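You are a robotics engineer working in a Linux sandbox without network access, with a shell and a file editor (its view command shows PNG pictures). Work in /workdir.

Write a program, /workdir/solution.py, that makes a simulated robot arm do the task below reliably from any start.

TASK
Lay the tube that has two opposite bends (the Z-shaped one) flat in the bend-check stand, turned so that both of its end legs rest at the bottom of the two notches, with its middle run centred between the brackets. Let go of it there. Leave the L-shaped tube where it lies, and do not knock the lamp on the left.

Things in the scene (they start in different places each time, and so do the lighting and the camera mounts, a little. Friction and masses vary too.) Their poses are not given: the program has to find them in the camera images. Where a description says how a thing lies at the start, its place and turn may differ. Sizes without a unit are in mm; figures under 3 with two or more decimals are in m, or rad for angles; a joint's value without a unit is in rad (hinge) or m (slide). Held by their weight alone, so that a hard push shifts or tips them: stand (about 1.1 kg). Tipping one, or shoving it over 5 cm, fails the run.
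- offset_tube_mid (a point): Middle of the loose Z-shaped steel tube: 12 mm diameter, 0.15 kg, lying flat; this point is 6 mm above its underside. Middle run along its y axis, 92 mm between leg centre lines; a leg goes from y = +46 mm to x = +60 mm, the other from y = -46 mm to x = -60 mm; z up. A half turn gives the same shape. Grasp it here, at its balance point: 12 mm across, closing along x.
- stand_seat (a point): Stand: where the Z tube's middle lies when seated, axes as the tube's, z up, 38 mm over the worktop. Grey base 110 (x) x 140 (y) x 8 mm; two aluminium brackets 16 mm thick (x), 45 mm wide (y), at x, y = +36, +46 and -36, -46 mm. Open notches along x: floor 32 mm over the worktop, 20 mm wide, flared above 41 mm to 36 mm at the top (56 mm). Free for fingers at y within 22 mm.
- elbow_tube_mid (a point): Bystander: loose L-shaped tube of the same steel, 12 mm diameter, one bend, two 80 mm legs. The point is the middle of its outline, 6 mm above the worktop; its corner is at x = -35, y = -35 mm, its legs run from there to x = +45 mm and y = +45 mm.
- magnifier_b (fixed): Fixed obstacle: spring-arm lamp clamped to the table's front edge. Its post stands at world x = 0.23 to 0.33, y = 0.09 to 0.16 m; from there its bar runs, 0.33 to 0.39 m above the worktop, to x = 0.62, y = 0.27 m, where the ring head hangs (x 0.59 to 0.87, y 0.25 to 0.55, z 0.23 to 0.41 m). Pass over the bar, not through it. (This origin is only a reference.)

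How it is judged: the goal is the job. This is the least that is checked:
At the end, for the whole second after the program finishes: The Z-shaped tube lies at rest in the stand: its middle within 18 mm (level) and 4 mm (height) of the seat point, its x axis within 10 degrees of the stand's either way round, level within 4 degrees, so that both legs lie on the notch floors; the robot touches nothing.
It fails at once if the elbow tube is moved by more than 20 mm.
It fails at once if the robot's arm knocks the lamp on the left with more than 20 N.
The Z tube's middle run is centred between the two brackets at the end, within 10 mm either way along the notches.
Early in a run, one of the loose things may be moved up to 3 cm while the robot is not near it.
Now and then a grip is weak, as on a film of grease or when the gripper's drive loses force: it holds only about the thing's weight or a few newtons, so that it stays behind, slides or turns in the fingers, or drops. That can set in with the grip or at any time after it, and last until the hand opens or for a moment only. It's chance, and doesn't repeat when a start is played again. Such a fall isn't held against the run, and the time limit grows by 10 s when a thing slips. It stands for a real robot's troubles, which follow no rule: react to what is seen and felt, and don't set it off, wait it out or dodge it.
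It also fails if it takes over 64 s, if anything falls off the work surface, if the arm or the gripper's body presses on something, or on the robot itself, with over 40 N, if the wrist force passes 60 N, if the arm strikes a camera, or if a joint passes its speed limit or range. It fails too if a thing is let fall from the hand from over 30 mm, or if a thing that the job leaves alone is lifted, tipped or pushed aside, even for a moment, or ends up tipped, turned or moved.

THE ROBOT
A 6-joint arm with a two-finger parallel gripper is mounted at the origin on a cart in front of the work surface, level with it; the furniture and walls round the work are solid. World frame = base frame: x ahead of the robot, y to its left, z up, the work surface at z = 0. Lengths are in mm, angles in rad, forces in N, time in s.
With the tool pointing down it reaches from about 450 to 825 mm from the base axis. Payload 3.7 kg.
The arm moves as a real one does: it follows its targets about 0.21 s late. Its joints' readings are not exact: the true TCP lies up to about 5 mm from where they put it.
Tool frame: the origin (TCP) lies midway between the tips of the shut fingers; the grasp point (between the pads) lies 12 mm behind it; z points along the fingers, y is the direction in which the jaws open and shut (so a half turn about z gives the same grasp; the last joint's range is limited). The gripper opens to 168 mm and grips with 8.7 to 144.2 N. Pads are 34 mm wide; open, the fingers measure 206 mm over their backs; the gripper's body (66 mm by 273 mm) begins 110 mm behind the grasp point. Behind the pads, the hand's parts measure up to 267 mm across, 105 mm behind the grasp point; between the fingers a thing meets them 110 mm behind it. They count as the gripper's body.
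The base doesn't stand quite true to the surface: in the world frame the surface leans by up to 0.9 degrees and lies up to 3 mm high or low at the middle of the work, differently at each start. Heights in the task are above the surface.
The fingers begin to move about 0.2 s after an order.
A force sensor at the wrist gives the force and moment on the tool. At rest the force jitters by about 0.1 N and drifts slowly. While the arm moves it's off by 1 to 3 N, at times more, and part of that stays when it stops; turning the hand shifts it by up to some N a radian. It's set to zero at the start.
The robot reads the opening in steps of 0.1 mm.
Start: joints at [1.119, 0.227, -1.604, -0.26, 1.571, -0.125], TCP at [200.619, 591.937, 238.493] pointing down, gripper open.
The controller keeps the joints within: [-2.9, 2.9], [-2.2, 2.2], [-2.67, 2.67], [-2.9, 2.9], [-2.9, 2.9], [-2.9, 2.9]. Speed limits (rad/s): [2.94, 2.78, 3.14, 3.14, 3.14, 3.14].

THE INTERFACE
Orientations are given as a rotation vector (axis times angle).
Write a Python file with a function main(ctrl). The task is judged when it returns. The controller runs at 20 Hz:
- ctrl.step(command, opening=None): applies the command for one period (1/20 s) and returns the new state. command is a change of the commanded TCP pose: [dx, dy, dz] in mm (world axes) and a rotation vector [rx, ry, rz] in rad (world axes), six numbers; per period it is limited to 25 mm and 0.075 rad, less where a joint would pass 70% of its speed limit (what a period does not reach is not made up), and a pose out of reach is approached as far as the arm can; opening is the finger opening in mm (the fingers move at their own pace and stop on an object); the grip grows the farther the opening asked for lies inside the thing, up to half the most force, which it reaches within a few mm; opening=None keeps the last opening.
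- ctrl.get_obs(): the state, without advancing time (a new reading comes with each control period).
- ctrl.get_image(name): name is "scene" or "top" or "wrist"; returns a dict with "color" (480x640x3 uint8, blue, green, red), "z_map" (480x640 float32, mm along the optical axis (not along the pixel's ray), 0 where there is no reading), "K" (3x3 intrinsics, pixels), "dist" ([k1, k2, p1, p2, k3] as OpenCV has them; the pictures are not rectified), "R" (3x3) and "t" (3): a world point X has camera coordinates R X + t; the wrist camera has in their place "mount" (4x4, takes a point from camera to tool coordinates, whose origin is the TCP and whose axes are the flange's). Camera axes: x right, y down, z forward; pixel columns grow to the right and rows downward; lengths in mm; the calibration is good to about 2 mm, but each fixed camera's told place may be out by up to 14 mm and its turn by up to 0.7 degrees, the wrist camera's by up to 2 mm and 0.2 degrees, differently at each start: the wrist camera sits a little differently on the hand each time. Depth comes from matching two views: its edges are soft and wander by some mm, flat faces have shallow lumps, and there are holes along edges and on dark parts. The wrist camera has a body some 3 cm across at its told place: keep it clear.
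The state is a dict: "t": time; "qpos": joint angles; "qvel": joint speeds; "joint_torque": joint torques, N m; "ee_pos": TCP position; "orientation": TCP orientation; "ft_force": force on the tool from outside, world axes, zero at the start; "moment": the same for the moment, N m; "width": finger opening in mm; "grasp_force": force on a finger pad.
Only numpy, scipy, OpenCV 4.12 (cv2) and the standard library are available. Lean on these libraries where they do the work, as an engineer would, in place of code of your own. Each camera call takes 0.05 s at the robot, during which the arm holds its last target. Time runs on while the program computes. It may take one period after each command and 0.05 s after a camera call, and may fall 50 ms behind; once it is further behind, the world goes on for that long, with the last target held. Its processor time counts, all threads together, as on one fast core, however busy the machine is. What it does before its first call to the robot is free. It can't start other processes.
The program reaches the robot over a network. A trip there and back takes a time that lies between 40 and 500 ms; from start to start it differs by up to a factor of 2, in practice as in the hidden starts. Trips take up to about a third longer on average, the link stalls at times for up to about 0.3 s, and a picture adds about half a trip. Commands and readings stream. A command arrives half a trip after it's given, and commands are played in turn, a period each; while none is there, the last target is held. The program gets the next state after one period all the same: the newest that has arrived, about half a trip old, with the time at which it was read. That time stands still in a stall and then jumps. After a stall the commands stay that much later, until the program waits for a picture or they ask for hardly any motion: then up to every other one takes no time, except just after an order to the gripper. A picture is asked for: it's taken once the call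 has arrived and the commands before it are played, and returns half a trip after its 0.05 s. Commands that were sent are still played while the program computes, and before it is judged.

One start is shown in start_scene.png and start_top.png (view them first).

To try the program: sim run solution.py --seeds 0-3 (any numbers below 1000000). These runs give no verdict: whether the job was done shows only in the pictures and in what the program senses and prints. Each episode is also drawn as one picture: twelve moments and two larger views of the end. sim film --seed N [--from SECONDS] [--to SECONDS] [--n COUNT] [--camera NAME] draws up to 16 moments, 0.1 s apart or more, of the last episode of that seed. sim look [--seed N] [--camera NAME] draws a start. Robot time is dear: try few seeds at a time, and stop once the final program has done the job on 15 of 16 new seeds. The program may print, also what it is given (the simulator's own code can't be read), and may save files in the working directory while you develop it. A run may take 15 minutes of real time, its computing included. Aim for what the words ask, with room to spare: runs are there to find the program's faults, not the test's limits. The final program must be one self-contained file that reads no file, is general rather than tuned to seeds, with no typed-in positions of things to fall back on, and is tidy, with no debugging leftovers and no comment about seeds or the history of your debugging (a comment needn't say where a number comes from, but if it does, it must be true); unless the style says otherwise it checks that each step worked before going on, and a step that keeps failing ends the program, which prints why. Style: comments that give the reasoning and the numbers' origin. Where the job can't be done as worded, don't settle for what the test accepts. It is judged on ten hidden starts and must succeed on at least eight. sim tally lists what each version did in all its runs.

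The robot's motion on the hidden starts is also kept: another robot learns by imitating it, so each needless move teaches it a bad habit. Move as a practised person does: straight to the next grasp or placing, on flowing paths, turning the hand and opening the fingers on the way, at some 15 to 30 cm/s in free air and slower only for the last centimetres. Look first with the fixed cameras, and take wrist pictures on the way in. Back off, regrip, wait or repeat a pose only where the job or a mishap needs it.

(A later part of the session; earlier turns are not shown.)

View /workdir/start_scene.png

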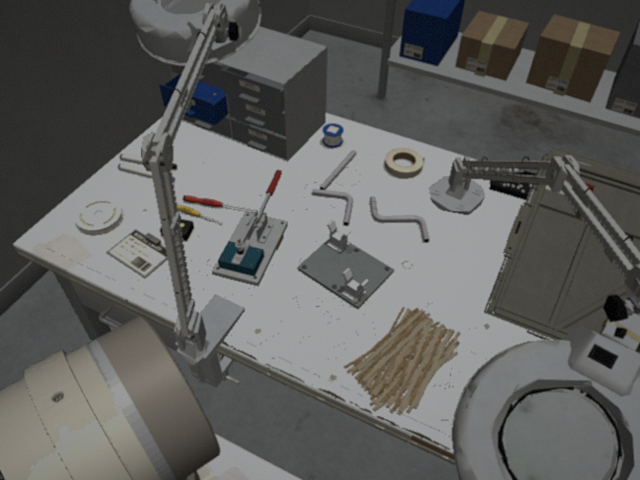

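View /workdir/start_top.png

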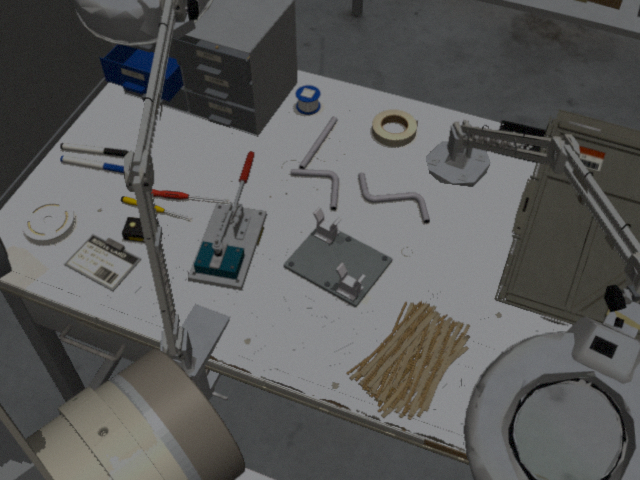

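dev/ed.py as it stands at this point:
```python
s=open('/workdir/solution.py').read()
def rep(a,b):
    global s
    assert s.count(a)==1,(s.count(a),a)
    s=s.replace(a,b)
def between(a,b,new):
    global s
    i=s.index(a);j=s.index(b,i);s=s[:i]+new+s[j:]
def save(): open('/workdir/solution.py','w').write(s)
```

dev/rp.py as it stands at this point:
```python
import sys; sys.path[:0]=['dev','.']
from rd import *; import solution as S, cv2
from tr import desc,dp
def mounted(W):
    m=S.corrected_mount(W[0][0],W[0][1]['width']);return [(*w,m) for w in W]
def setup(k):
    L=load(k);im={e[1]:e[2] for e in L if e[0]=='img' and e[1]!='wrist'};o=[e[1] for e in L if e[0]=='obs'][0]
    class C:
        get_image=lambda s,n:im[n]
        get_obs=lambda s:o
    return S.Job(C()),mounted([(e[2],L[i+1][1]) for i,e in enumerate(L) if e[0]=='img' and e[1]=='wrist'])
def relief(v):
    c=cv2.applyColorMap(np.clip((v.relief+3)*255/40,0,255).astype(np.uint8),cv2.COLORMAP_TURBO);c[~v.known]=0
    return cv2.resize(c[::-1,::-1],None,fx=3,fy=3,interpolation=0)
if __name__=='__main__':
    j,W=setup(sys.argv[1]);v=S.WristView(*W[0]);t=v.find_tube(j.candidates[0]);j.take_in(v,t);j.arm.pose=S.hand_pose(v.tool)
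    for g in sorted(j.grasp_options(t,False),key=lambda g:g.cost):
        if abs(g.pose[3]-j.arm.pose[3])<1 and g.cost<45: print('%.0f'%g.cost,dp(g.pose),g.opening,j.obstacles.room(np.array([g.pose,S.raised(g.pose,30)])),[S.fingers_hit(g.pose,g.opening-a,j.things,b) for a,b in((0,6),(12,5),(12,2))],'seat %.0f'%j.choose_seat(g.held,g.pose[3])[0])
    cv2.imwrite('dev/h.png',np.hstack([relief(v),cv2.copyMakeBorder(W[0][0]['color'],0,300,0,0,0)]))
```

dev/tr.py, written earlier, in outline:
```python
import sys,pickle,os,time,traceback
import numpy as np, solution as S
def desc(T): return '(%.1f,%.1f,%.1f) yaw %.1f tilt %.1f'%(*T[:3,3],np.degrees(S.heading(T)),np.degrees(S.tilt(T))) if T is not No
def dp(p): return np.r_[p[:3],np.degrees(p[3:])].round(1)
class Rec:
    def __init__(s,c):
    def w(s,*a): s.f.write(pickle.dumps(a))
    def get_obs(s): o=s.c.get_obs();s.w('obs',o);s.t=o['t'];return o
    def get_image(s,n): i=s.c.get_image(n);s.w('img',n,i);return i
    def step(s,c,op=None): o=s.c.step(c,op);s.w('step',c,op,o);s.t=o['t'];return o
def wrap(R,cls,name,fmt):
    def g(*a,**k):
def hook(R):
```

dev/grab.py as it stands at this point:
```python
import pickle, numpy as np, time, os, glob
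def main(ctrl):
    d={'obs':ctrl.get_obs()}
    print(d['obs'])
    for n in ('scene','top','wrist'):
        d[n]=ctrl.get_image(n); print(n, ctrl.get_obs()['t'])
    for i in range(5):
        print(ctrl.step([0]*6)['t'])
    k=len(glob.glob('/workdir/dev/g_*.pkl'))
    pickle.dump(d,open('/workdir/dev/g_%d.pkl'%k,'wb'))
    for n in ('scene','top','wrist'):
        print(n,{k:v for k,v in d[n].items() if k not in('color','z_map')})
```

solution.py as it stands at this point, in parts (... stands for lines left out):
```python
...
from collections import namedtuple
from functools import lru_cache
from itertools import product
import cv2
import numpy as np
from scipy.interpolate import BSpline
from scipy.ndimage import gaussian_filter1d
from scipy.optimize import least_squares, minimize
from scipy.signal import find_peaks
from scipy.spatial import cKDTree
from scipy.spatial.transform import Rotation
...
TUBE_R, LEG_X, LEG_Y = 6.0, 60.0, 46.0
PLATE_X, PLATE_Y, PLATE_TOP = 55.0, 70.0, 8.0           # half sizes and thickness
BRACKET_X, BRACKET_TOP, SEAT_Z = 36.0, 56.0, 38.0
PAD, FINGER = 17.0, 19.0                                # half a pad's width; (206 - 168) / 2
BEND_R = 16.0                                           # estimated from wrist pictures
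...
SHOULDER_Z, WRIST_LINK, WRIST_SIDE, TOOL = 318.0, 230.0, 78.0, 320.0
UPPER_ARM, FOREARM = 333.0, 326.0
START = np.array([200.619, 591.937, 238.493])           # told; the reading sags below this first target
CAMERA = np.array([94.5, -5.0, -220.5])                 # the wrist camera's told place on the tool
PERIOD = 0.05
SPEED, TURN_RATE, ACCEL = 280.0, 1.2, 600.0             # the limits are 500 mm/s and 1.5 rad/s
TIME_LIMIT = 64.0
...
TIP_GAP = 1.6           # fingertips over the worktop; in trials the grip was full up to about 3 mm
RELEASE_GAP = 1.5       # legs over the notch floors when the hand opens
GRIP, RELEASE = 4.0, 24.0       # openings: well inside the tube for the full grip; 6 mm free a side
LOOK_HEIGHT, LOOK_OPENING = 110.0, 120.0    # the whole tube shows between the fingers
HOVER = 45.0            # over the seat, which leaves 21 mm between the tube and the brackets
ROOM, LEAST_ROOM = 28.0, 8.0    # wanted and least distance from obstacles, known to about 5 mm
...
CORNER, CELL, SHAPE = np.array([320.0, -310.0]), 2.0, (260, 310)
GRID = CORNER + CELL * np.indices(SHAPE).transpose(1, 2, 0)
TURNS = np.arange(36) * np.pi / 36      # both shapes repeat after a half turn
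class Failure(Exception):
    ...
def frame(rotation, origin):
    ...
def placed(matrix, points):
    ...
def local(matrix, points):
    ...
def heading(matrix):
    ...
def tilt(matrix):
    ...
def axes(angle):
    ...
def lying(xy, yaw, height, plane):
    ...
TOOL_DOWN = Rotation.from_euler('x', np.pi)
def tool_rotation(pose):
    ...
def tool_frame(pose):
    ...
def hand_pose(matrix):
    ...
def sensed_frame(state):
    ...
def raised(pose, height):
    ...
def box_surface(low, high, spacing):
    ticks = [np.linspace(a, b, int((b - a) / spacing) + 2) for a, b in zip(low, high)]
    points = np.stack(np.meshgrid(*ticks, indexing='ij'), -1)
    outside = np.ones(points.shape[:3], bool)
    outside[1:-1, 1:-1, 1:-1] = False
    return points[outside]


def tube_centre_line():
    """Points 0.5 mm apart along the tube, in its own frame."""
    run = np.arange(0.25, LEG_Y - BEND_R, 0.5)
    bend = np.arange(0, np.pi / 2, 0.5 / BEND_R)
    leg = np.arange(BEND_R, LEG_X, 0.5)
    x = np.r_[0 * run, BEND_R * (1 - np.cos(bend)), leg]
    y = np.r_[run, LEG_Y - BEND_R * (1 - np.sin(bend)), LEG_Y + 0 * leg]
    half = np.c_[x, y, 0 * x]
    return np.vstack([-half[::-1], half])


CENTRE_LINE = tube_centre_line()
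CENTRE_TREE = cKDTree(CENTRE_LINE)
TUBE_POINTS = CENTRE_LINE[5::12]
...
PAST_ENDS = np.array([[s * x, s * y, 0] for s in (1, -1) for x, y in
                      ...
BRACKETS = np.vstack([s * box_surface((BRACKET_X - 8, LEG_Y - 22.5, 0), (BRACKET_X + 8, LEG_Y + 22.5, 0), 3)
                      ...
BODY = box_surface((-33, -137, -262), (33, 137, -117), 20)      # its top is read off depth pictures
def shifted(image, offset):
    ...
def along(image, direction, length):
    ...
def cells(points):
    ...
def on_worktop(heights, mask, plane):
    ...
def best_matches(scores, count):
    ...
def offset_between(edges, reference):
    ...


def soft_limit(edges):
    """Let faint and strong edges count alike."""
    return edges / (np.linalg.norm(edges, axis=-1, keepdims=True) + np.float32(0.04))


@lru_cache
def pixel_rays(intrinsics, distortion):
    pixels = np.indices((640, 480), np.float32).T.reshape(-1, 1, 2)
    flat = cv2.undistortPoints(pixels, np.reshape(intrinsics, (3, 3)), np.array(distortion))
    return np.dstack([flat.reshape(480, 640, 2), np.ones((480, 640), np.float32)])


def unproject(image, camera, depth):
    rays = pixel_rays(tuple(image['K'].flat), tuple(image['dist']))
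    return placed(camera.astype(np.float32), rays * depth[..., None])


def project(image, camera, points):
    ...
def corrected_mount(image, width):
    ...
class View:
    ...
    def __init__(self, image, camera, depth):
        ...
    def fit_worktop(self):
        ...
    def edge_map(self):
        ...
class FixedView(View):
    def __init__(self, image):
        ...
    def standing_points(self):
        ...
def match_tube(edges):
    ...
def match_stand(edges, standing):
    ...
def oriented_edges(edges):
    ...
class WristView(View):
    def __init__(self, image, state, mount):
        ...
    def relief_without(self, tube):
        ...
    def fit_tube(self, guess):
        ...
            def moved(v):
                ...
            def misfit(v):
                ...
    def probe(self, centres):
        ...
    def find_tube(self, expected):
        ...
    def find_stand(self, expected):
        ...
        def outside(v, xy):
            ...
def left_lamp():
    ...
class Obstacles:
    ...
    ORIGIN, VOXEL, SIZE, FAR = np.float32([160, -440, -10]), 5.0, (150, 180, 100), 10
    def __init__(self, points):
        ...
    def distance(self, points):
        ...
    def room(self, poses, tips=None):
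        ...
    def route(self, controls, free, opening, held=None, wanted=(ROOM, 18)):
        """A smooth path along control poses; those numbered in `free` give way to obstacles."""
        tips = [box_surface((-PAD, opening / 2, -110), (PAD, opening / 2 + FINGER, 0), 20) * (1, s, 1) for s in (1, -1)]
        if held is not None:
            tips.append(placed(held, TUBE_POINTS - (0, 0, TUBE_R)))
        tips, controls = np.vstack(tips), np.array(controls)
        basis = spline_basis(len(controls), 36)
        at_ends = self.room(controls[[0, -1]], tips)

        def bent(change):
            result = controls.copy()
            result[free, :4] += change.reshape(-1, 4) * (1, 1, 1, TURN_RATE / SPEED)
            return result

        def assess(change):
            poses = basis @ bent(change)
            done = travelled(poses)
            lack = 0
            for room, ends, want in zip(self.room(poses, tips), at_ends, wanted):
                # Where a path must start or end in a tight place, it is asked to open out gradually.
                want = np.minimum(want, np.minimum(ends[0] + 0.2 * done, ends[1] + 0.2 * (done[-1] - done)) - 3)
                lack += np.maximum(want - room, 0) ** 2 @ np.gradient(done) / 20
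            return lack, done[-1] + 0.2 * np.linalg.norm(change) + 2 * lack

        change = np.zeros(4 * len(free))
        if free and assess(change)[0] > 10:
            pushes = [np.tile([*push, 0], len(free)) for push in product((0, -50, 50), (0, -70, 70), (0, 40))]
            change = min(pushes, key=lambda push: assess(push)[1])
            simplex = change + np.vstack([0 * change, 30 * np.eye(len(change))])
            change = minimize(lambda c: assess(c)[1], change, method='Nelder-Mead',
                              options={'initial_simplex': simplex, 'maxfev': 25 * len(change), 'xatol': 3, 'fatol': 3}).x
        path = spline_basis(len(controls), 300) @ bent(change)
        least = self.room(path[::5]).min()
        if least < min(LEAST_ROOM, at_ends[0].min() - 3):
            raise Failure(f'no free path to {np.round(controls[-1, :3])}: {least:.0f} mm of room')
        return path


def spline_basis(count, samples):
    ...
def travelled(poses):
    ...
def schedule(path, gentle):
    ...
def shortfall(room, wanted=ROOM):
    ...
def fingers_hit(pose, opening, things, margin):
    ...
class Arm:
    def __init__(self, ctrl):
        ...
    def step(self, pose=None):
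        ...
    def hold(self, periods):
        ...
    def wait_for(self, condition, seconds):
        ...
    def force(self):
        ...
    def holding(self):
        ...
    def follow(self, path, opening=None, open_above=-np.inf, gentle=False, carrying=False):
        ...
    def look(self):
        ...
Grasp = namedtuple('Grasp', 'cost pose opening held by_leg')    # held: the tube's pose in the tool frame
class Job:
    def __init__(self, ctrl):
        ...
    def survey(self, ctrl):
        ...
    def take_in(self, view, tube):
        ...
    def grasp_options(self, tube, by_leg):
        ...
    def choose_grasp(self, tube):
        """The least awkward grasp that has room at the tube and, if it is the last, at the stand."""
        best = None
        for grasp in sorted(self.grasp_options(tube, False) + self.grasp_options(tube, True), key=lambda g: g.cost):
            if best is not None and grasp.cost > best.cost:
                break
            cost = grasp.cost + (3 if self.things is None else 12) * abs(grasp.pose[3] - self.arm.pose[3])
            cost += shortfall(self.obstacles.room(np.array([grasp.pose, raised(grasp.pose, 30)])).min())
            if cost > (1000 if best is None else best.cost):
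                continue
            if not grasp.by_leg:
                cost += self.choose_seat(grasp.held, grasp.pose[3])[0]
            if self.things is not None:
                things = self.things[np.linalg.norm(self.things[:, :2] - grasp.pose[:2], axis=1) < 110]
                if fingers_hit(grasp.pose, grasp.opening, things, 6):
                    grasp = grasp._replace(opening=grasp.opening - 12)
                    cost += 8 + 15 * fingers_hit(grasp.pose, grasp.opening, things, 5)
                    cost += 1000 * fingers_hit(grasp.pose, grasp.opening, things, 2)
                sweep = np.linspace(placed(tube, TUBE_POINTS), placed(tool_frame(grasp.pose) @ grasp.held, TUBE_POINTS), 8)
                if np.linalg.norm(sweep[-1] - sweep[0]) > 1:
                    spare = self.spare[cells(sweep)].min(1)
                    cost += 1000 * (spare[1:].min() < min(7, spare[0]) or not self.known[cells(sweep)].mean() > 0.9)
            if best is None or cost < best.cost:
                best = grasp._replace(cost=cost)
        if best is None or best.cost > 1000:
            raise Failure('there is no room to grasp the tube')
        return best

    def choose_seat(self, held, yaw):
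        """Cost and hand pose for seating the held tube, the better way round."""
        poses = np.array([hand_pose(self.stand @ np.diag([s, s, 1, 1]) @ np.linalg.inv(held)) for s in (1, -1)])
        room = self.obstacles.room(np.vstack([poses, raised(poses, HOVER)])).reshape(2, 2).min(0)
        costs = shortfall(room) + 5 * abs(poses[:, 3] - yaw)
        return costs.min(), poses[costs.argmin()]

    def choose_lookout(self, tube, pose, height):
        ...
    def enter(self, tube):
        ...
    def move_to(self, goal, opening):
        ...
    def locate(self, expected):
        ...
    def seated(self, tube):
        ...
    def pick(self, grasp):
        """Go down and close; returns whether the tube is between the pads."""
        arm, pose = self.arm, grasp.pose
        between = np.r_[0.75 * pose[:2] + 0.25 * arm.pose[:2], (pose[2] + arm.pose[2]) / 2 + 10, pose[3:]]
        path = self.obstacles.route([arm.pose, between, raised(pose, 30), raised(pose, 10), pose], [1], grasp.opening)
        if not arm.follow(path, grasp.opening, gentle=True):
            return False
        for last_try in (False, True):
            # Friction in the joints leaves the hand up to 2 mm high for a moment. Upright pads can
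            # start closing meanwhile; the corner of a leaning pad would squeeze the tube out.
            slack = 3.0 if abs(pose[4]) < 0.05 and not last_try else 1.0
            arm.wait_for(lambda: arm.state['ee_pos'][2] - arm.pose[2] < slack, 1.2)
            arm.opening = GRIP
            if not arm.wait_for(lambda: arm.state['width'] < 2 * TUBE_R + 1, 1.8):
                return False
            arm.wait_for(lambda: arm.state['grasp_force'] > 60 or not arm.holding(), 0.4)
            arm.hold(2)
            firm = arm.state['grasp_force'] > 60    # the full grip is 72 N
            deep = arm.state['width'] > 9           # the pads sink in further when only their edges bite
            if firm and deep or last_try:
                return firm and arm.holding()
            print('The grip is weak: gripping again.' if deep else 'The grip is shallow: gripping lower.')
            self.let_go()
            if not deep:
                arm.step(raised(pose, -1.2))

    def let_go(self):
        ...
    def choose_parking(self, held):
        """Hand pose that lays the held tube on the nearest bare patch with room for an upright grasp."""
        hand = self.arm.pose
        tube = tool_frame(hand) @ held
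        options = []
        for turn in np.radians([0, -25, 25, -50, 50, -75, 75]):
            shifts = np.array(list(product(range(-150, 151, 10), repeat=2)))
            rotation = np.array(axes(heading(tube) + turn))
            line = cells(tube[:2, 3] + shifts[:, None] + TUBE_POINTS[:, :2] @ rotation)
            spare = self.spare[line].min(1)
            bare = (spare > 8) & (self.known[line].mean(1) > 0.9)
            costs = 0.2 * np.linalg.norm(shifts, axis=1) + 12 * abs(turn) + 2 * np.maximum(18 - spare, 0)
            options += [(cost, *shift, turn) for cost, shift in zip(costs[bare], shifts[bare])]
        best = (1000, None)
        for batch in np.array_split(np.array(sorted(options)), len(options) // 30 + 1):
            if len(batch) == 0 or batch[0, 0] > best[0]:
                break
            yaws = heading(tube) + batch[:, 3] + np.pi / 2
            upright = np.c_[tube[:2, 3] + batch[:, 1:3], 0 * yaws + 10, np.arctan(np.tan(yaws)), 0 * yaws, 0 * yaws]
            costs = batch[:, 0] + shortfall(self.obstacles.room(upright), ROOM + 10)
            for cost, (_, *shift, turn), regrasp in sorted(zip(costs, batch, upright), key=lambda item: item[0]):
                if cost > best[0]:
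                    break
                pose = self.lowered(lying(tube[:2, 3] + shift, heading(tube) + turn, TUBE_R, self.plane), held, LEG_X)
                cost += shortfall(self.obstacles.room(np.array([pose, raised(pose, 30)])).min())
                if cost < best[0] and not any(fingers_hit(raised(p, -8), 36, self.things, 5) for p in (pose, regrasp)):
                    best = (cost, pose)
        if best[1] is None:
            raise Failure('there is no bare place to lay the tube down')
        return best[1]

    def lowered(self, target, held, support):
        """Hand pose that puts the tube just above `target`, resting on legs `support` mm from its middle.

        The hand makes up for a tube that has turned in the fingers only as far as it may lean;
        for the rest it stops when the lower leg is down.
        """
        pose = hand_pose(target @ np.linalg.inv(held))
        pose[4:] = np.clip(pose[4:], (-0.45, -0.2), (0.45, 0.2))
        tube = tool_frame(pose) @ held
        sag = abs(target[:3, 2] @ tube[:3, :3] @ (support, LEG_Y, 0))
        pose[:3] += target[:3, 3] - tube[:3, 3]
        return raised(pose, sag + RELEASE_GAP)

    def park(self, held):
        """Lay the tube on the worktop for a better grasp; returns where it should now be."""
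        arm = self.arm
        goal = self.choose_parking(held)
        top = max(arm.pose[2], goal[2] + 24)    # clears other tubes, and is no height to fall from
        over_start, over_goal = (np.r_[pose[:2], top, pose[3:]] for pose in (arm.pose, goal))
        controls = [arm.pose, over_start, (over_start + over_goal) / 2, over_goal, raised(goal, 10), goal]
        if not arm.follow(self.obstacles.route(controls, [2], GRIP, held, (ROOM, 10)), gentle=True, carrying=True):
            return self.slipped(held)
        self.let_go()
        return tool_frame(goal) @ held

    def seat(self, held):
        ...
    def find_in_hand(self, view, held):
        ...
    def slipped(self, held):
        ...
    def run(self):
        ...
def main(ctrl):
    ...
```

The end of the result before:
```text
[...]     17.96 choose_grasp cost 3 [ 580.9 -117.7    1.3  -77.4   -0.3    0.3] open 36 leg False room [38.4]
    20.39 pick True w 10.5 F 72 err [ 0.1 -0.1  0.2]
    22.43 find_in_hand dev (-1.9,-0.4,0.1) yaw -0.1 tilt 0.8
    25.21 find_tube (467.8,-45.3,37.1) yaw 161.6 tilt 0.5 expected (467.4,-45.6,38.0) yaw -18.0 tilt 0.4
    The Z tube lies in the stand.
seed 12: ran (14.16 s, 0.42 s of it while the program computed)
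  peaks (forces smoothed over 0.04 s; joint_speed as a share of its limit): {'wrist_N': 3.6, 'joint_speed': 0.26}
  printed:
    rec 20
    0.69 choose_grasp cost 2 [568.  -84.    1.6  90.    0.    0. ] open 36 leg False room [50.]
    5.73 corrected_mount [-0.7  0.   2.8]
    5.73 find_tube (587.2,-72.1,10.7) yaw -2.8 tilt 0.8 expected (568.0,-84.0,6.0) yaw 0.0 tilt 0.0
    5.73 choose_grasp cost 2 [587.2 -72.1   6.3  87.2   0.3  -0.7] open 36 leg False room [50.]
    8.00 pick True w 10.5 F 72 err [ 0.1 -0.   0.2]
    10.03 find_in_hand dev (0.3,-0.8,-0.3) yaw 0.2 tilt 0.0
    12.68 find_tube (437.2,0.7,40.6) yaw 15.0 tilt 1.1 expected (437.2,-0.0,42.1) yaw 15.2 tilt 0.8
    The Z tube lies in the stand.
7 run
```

```bash
cd /workdir; python3 - <<'E'
import sys; sys.path.insert(0,'/workdir/dev')
from ed import *
rep('''                cost += shortfall(self.obstacles.room(np.array([pose, raised(pose, 30)])).min())
''','''                cost += shortfall(self.obstacles.room(np.array([pose, raised(pose, 30)])).min())
                cost += 40 * abs(pose[3] - hand[3] - turn)      # the last joint may have to go the long way round
''')
rep('''            if not grasp.by_leg:
                cost += self.choose_seat(grasp.held, grasp.pose[3])[0]
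''','''            # After a leg there is more turning to do, best begun from the middle of the last joint's range.
            cost += 5 * abs(grasp.pose[3]) if grasp.by_leg else self.choose_seat(grasp.held, grasp.pose[3])[0]
''')
save()
E
cat > dev/plot.py <<'E'
import sys; sys.path[:0]=['dev','.']
from rp import *
rows=[]
for k in sys.argv[1:]:
    O=[e[-1] for e in load(k) if e[0] in('obs','step')];t=np.array([o['t'] for o in O]);P=np.array([o['ee_pos'] for o in O]);w=np.array([o['width'] for o in O]);q6=np.array([o['qpos'][5] for o in O])
    m=np.r_[True,np.diff(t)>.02];t,P,w,q6=t[m],P[m],w[m],q6[m];v=np.linalg.norm(np.gradient(P,t,axis=0),axis=1)
    im=np.full((400,1900,3),255,np.uint8);pl=lambda x,y,c:cv2.polylines(im,[np.c_[x,y].astype(np.int32)],False,c,1,16)
    sc=1000/max(15,t[-1])
    for s in range(int(t[-1])+1): cv2.line(im,(int(s*sc),0),(int(s*sc),400),(225,225,225))
    for s in(100,200,300):cv2.line(im,(0,390-s),(1000,390-s),(225,225,225))
    pl(t*sc,390-v,(0,0,255));pl(t*sc,390-w,(0,160,0));pl(t*sc,200-q6*60,(255,0,0));pl(t*sc,390-P[:,2]*.8,(0,0,0))
    pl(1000+(620-P[:,1])*.5,390-(P[:,0]-150)*.6,(0,0,0));pl(1000+(620-np.array([125,270]))*.5,390-(np.array([280,620])-150)*.6,(0,0,255))
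    pl(1450+(620-P[:,1])*.5,390-P[:,2]*.75,(0,0,0));rows.append(im)
cv2.imwrite('dev/h.png',np.vstack(rows))
E
python3 dev/plot.py 17 15 16 18
cat > dev/mis.py <<'E'
import sys; sys.path.insert(0,'/workdir/dev')
from tr import *
from scipy.spatial.transform import Rotation as Ro
def main(ctrl):
    R=Rec(ctrl);hook(R);seat=S.Job.seat;n=[0]
    MODES=eval(open('/workdir/dev/modes.txt').read())
    def bad(j,held):
        if n[0]>=len(MODES): return seat(j,held)
        dx,dy,dz,dyaw=MODES[n[0]];n[0]+=1;a=j.arm
        hover=S.raised(j.choose_seat(held,a.pose[3])[1],50)
        a.follow(j.obstacles.route([a.pose,S.raised(a.pose,30),np.r_[a.pose[:2],hover[2]+10,a.pose[3:]],hover],[],4),carrying=True)
        v=a.look();j.stand=v.find_stand(j.stand)
        T=j.stand@S.frame(Ro.from_euler('z',dyaw,degrees=True).as_matrix(),[dx,dy,dz])
        g=min([S.hand_pose(T@np.diag([s,s,1,1])@np.linalg.inv(held)) for s in(1,-1)],key=lambda p:abs(p[3]-a.pose[3]))
        a.follow(j.obstacles.route([a.pose,np.r_[g[:2],a.pose[2],g[3:]],S.raised(g,5),g],[],4),gentle=True);a.hold(5);j.let_go();a.opening=50;a.hold(10)
        print('MISPLACED',MODES[n[0]-1]);return S.lying(T[:2,3]+[9,0],S.heading(T),6,j.plane)
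    S.Job.seat=bad;S.main(R)
E
echo "[(0,0,27,-22),(12,0,3,0),(-8,18,27,0)]" > dev/modes.txt; sim run dev/mis.py --seeds 3 | grep -v "route"
```

View /workdir/dev/h.png

```text
seed 3: ran (18.53 s, 0.72 s of it while the program computed)
  peaks (forces smoothed over 0.04 s; joint_speed as a share of its limit): {'wrist_N': 3.6, 'joint_speed': 0.33}
  printed:
    rec 21
    0.71 choose_grasp cost 3 [694.   26.    1.6  60.    0.    0. ] open 36 leg False room [50.]
    5.69 corrected_mount [-0.7  0.   3.7]
    5.69 find_tube (681.9,31.1,8.5) yaw 146.3 tilt 1.0 expected (694.0,26.0,6.0) yaw 150.0 tilt 0.0
    5.69 take_in stand (495.8,-8.8,37.2) yaw 2.5 tilt 1.0 rel (187.2,31.5,-32.0) yaw 143.8 tilt 0.0
    5.69 choose_grasp cost 4 [681.9  31.1   4.1  56.3  -0.8  -0.6] open 36 leg False room [50.]
    8.08 pick True w 10.5 F 72 err [0.1 0.1 0.1]
    MISPLACED (0, 0, 27, -22)
    14.17 find_tube (514.0,-5.8,30.5) yaw 17.3 tilt 45.7 expected (504.5,-11.1,5.3) yaw -19.3 tilt 1.0
    14.17 take_in stand (495.5,-11.2,37.8) yaw 2.2 tilt 1.1 rel (18.6,4.7,-7.6) yaw 15.1 tilt 46.4
    14.17 choose_grasp cost 31 [514.1  -4.   25.9  87.2  -8.4  -1. ] open 36 leg False room [50.]
    17.03 pick True w 10.4 F 72 err [-0.1 -0.  -0.1]
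    Stopped: no free path to [493. -11.  84.]: 0 mm of room.
seed 3 drawn, picture: /workdir/pics/film_36_3.png
1 run
```

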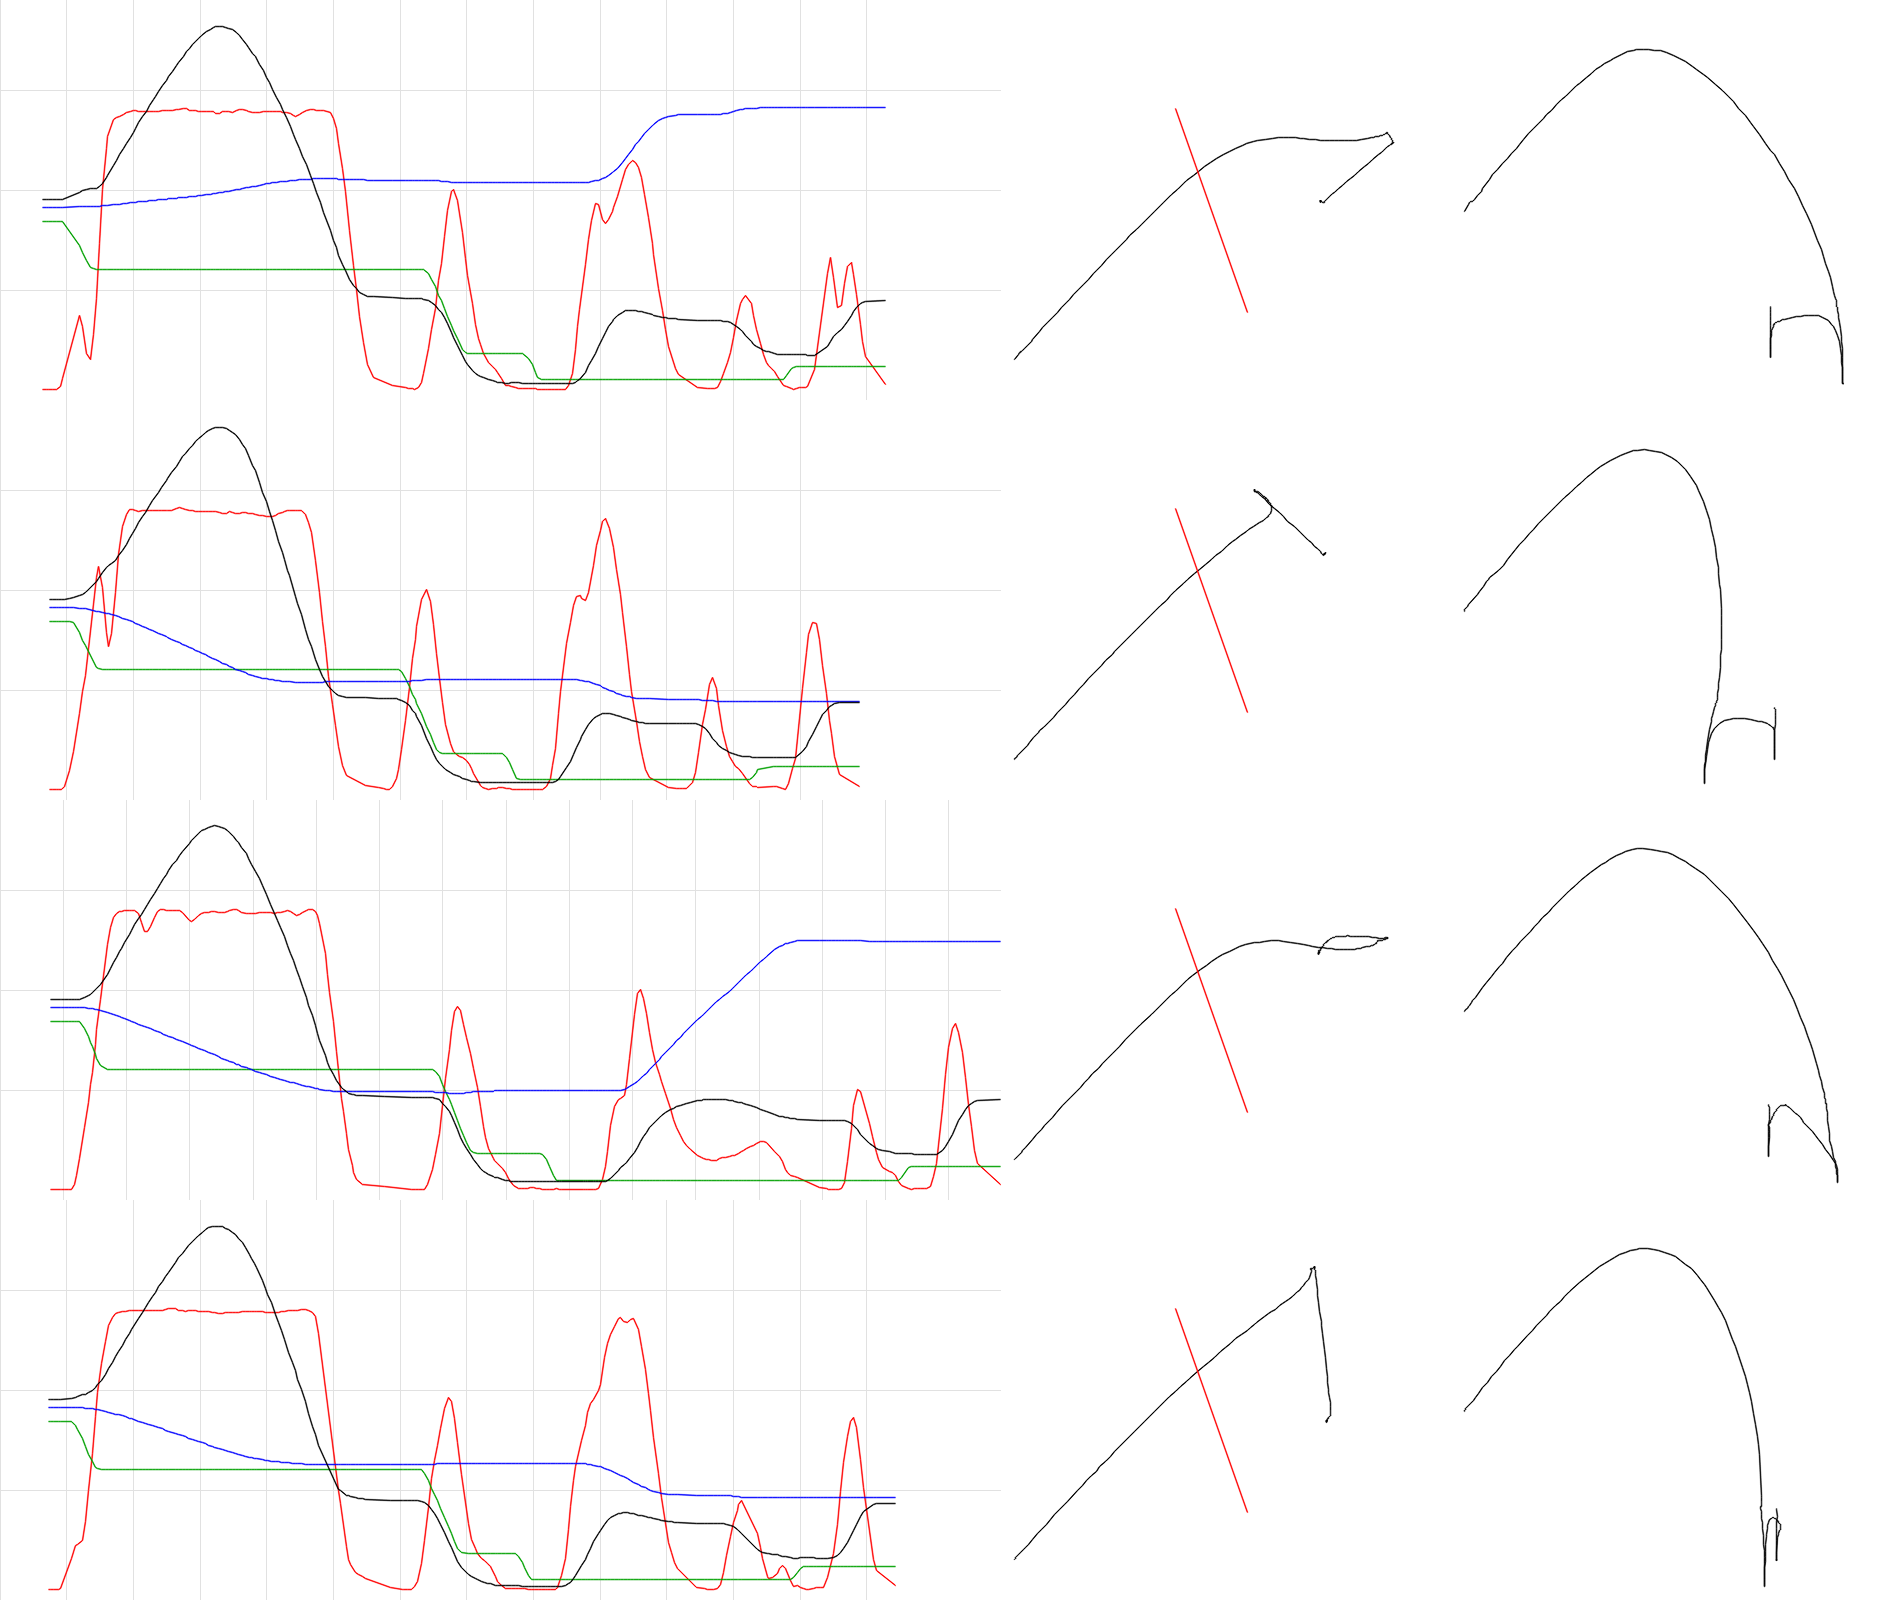

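```bash
cd /workdir; python3 - <<'E'
import sys; sys.path.insert(0,'/workdir/dev')
from ed import *
between("    def lowered(self","    def park(self",'''    def lowered(self, target, held, support):
        """Hand pose that puts the tube just above `target`, resting on legs `support` mm from its middle.

        The hand makes up for a tube that sits tilted in the fingers as far as it has room to lean;
        for the rest it stops when the lower leg is down, and the tube settles as it is let go.
        """
        exact = hand_pose(target @ np.linalg.inv(held))
        tips = finger_points(RELEASE)
        for most in (0.55, 0.4, 0.2):
            pose = np.r_[exact[:4], np.clip(exact[4], -0.45, 0.45), np.clip(exact[5], -most, most)]
            tube = tool_frame(pose) @ held
            pose[:3] += target[:3, 3] - tube[:3, 3]
            sag = abs(target[:3, 2] @ tube[:3, :3] @ (support, LEG_Y, 0))
            tip_height = (placed(tool_frame(pose), tips) @ (*-self.plane[:2], 1)).min() - self.plane[2]
            pose = raised(pose, max(sag + RELEASE_GAP, TIP_GAP - tip_height))
            if abs(exact[5]) < 0.2 or self.obstacles.room(pose[None])[0] > ROOM - 10:
                break
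        return pose

''')
rep('''        poses = np.array([hand_pose(self.stand @ np.diag([s, s, 1, 1]) @ np.linalg.inv(held)) for s in (1, -1)])
''','''        poses = np.array([self.lowered(self.stand @ np.diag([s, s, 1, 1]), held, BRACKET_X + 8) for s in (1, -1)])
''')
rep('''        tips = [box_surface((-PAD, opening / 2, -110), (PAD, opening / 2 + FINGER, 0), 20) * (1, s, 1) for s in (1, -1)]
        if held is not None:
            tips.append(placed(held, TUBE_POINTS - (0, 0, TUBE_R)))
        tips, controls = np.vstack(tips), np.array(controls)
''','''        tips, controls = finger_points(opening), np.array(controls)
        if held is not None:
            tips = np.vstack([tips, placed(held, TUBE_POINTS - (0, 0, TUBE_R))])
''')
rep('''def tube_centre_line''','''@lru_cache
def finger_points(opening):
    finger = box_surface((-PAD, opening / 2, -110), (PAD, opening / 2 + FINGER, 0), 20)
    return np.vstack([finger, finger * (1, -1, 1)])


def tube_centre_line''')
rep('''        if not arm.follow(path, grasp.opening, gentle=True):
''','''        # The fingers narrow on the way down, unless something tall stands where they are still wide.
        upper = path[path[:, 2] > pose[2] + 20][::10]
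        if len(upper) and any(self.obstacles.room(upper, finger_points(width))[1].min() < 12
                              for width in np.arange(arm.opening, grasp.opening + 15, -25)):
            arm.opening = grasp.opening
            arm.wait_for(lambda: arm.state['width'] < grasp.opening + 55, 1)    # the rest is done in time
        if not arm.follow(path, grasp.opening, gentle=True):
''')
save()
E
echo "[(0,0,27,-22)]" > dev/modes.txt; sim run dev/mis.py --seeds 3 | grep -v "route\|mount";echo "[(12,0,3,0),(-8,20,27,0)]" > dev/modes.txt; sim run dev/mis.py --seeds 12 | grep -v "route\|mount"; echo "[(20,-10,27,50)]" > dev/modes.txt; sim run dev/mis.py --seeds 7 | grep -v "route\|mount"
```

```text
seed 3: ran (15.5 s, 0.42 s of it while the program computed)
  peaks (forces smoothed over 0.04 s; joint_speed as a share of its limit): {'wrist_N': 3.59, 'joint_speed': 0.33}
  printed:
    rec 22
    0.60 choose_grasp cost 3 [694.   26.    1.6  60.    0.    0. ] open 36 leg False room [50.]
    5.57 find_tube (682.3,31.2,8.6) yaw 147.1 tilt 1.0 expected (694.0,26.0,6.0) yaw 150.0 tilt 0.0
    5.57 take_in stand (495.3,-9.2,37.3) yaw 3.0 tilt 1.0 rel (188.3,30.4,-32.0) yaw 144.1 tilt 0.0
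    5.57 choose_grasp cost 4 [682.3  31.2   4.2  57.1  -0.8  -0.6] open 36 leg False room [50.]
    7.88 pick True w 10.5 F 72 err [0.1 0.  0.1]
    MISPLACED (0, 0, 27, -22)
    13.99 find_tube (498.4,-10.2,37.4) yaw 5.7 tilt 1.1 expected (504.2,-11.3,5.4) yaw -19.5 tilt 1.0
    13.99 take_in stand (495.5,-10.9,38.0) yaw 2.2 tilt 1.1 rel (2.9,0.6,-0.7) yaw 3.5 tilt 0.1
    The Z tube lies in the stand.
seed 3 drawn, picture: /workdir/pics/film_37_3.png
1 run
seed 12: ran (18.85 s, 0.59 s of it while the program computed)
  peaks (forces smoothed over 0.04 s; joint_speed as a share of its limit): {'wrist_N': 3.62, 'joint_speed': 0.26}
  printed:
    rec 23
    0.68 choose_grasp cost 2 [568.  -84.    1.6  90.    0.    0. ] open 36 leg False room [50.]
    5.72 find_tube (587.1,-72.5,10.6) yaw -2.4 tilt 0.8 expected (568.0,-84.0,6.0) yaw 0.0 tilt 0.0
    5.72 take_in stand (438.0,0.7,40.4) yaw 15.3 tilt 0.8 rel (124.1,-109.7,-32.0) yaw -17.8 tilt 0.0
    5.72 choose_grasp cost 2 [587.1 -72.5   6.2  87.6   0.3  -0.7] open 36 leg False room [50.]
    8.59 pick True w 10.5 F 72 err [ 0.1 -0.   0.2]
    MISPLACED (12, 0, 3, 0)
    14.37 find_tube (454.3,9.4,34.0) yaw 29.6 tilt 44.5 expected (457.8,2.8,8.6) yaw 15.2 tilt 0.8
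    14.37 take_in stand (437.3,-0.4,41.2) yaw 15.0 tilt 0.8 rel (18.9,5.2,-7.4) yaw 15.0 tilt 45.3
    14.37 choose_grasp cost 23 [455.2   4.5  27.1 100.8   0.5  -0.7] open 36 leg False room [41.8]
    17.35 pick True w 10.2 F 72 err [ 0.1 -0.   0.1]
    Stopped: no free path to [434.   7.  93.]: 0 mm of room.
seed 12 drawn, picture: /workdir/pics/film_38_12.png
1 run
seed 7: ran (16.41 s, 0.97 s of it while the program computed)
  peaks (forces smoothed over 0.04 s; joint_speed as a share of its limit): {'wrist_N': 3.58, 'joint_speed': 0.35}
  printed:
    rec 24
    0.66 choose_grasp cost 12 [636.5 113.8   4.   75.   -8.    0. ] open 36 leg False room [32.8]
    5.46 find_tube (649.5,108.7,10.6) yaw 164.5 tilt 0.9 expected (636.0,112.0,6.0) yaw 165.0 tilt 0.0
    5.46 take_in stand (541.3,-28.6,39.9) yaw 168.2 tilt 0.9 rel (-77.6,-156.1,-32.0) yaw -3.7 tilt 0.0
    5.46 choose_grasp cost 12 [649.9 110.4   8.6  74.5  -8.8  -0.4] open 36 leg False room [32.]
    7.89 pick True w 10.4 F 72 err [0.  0.1 0.1]
    MISPLACED (20, -10, 27, 50)
    14.37 find_tube (527.8,-18.4,16.3) yaw 41.7 tilt 1.0 expected (534.7,-18.2,7.9) yaw -140.6 tilt 0.9
    14.37 take_in stand (544.1,-30.5,41.0) yaw 169.2 tilt 1.0 rel (18.5,-8.5,-24.6) yaw -127.5 tilt 0.0
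    Stopped: there is no room to grasp the tube.
seed 7 drawn, picture: /workdir/pics/film_39_7.png
1 run
```

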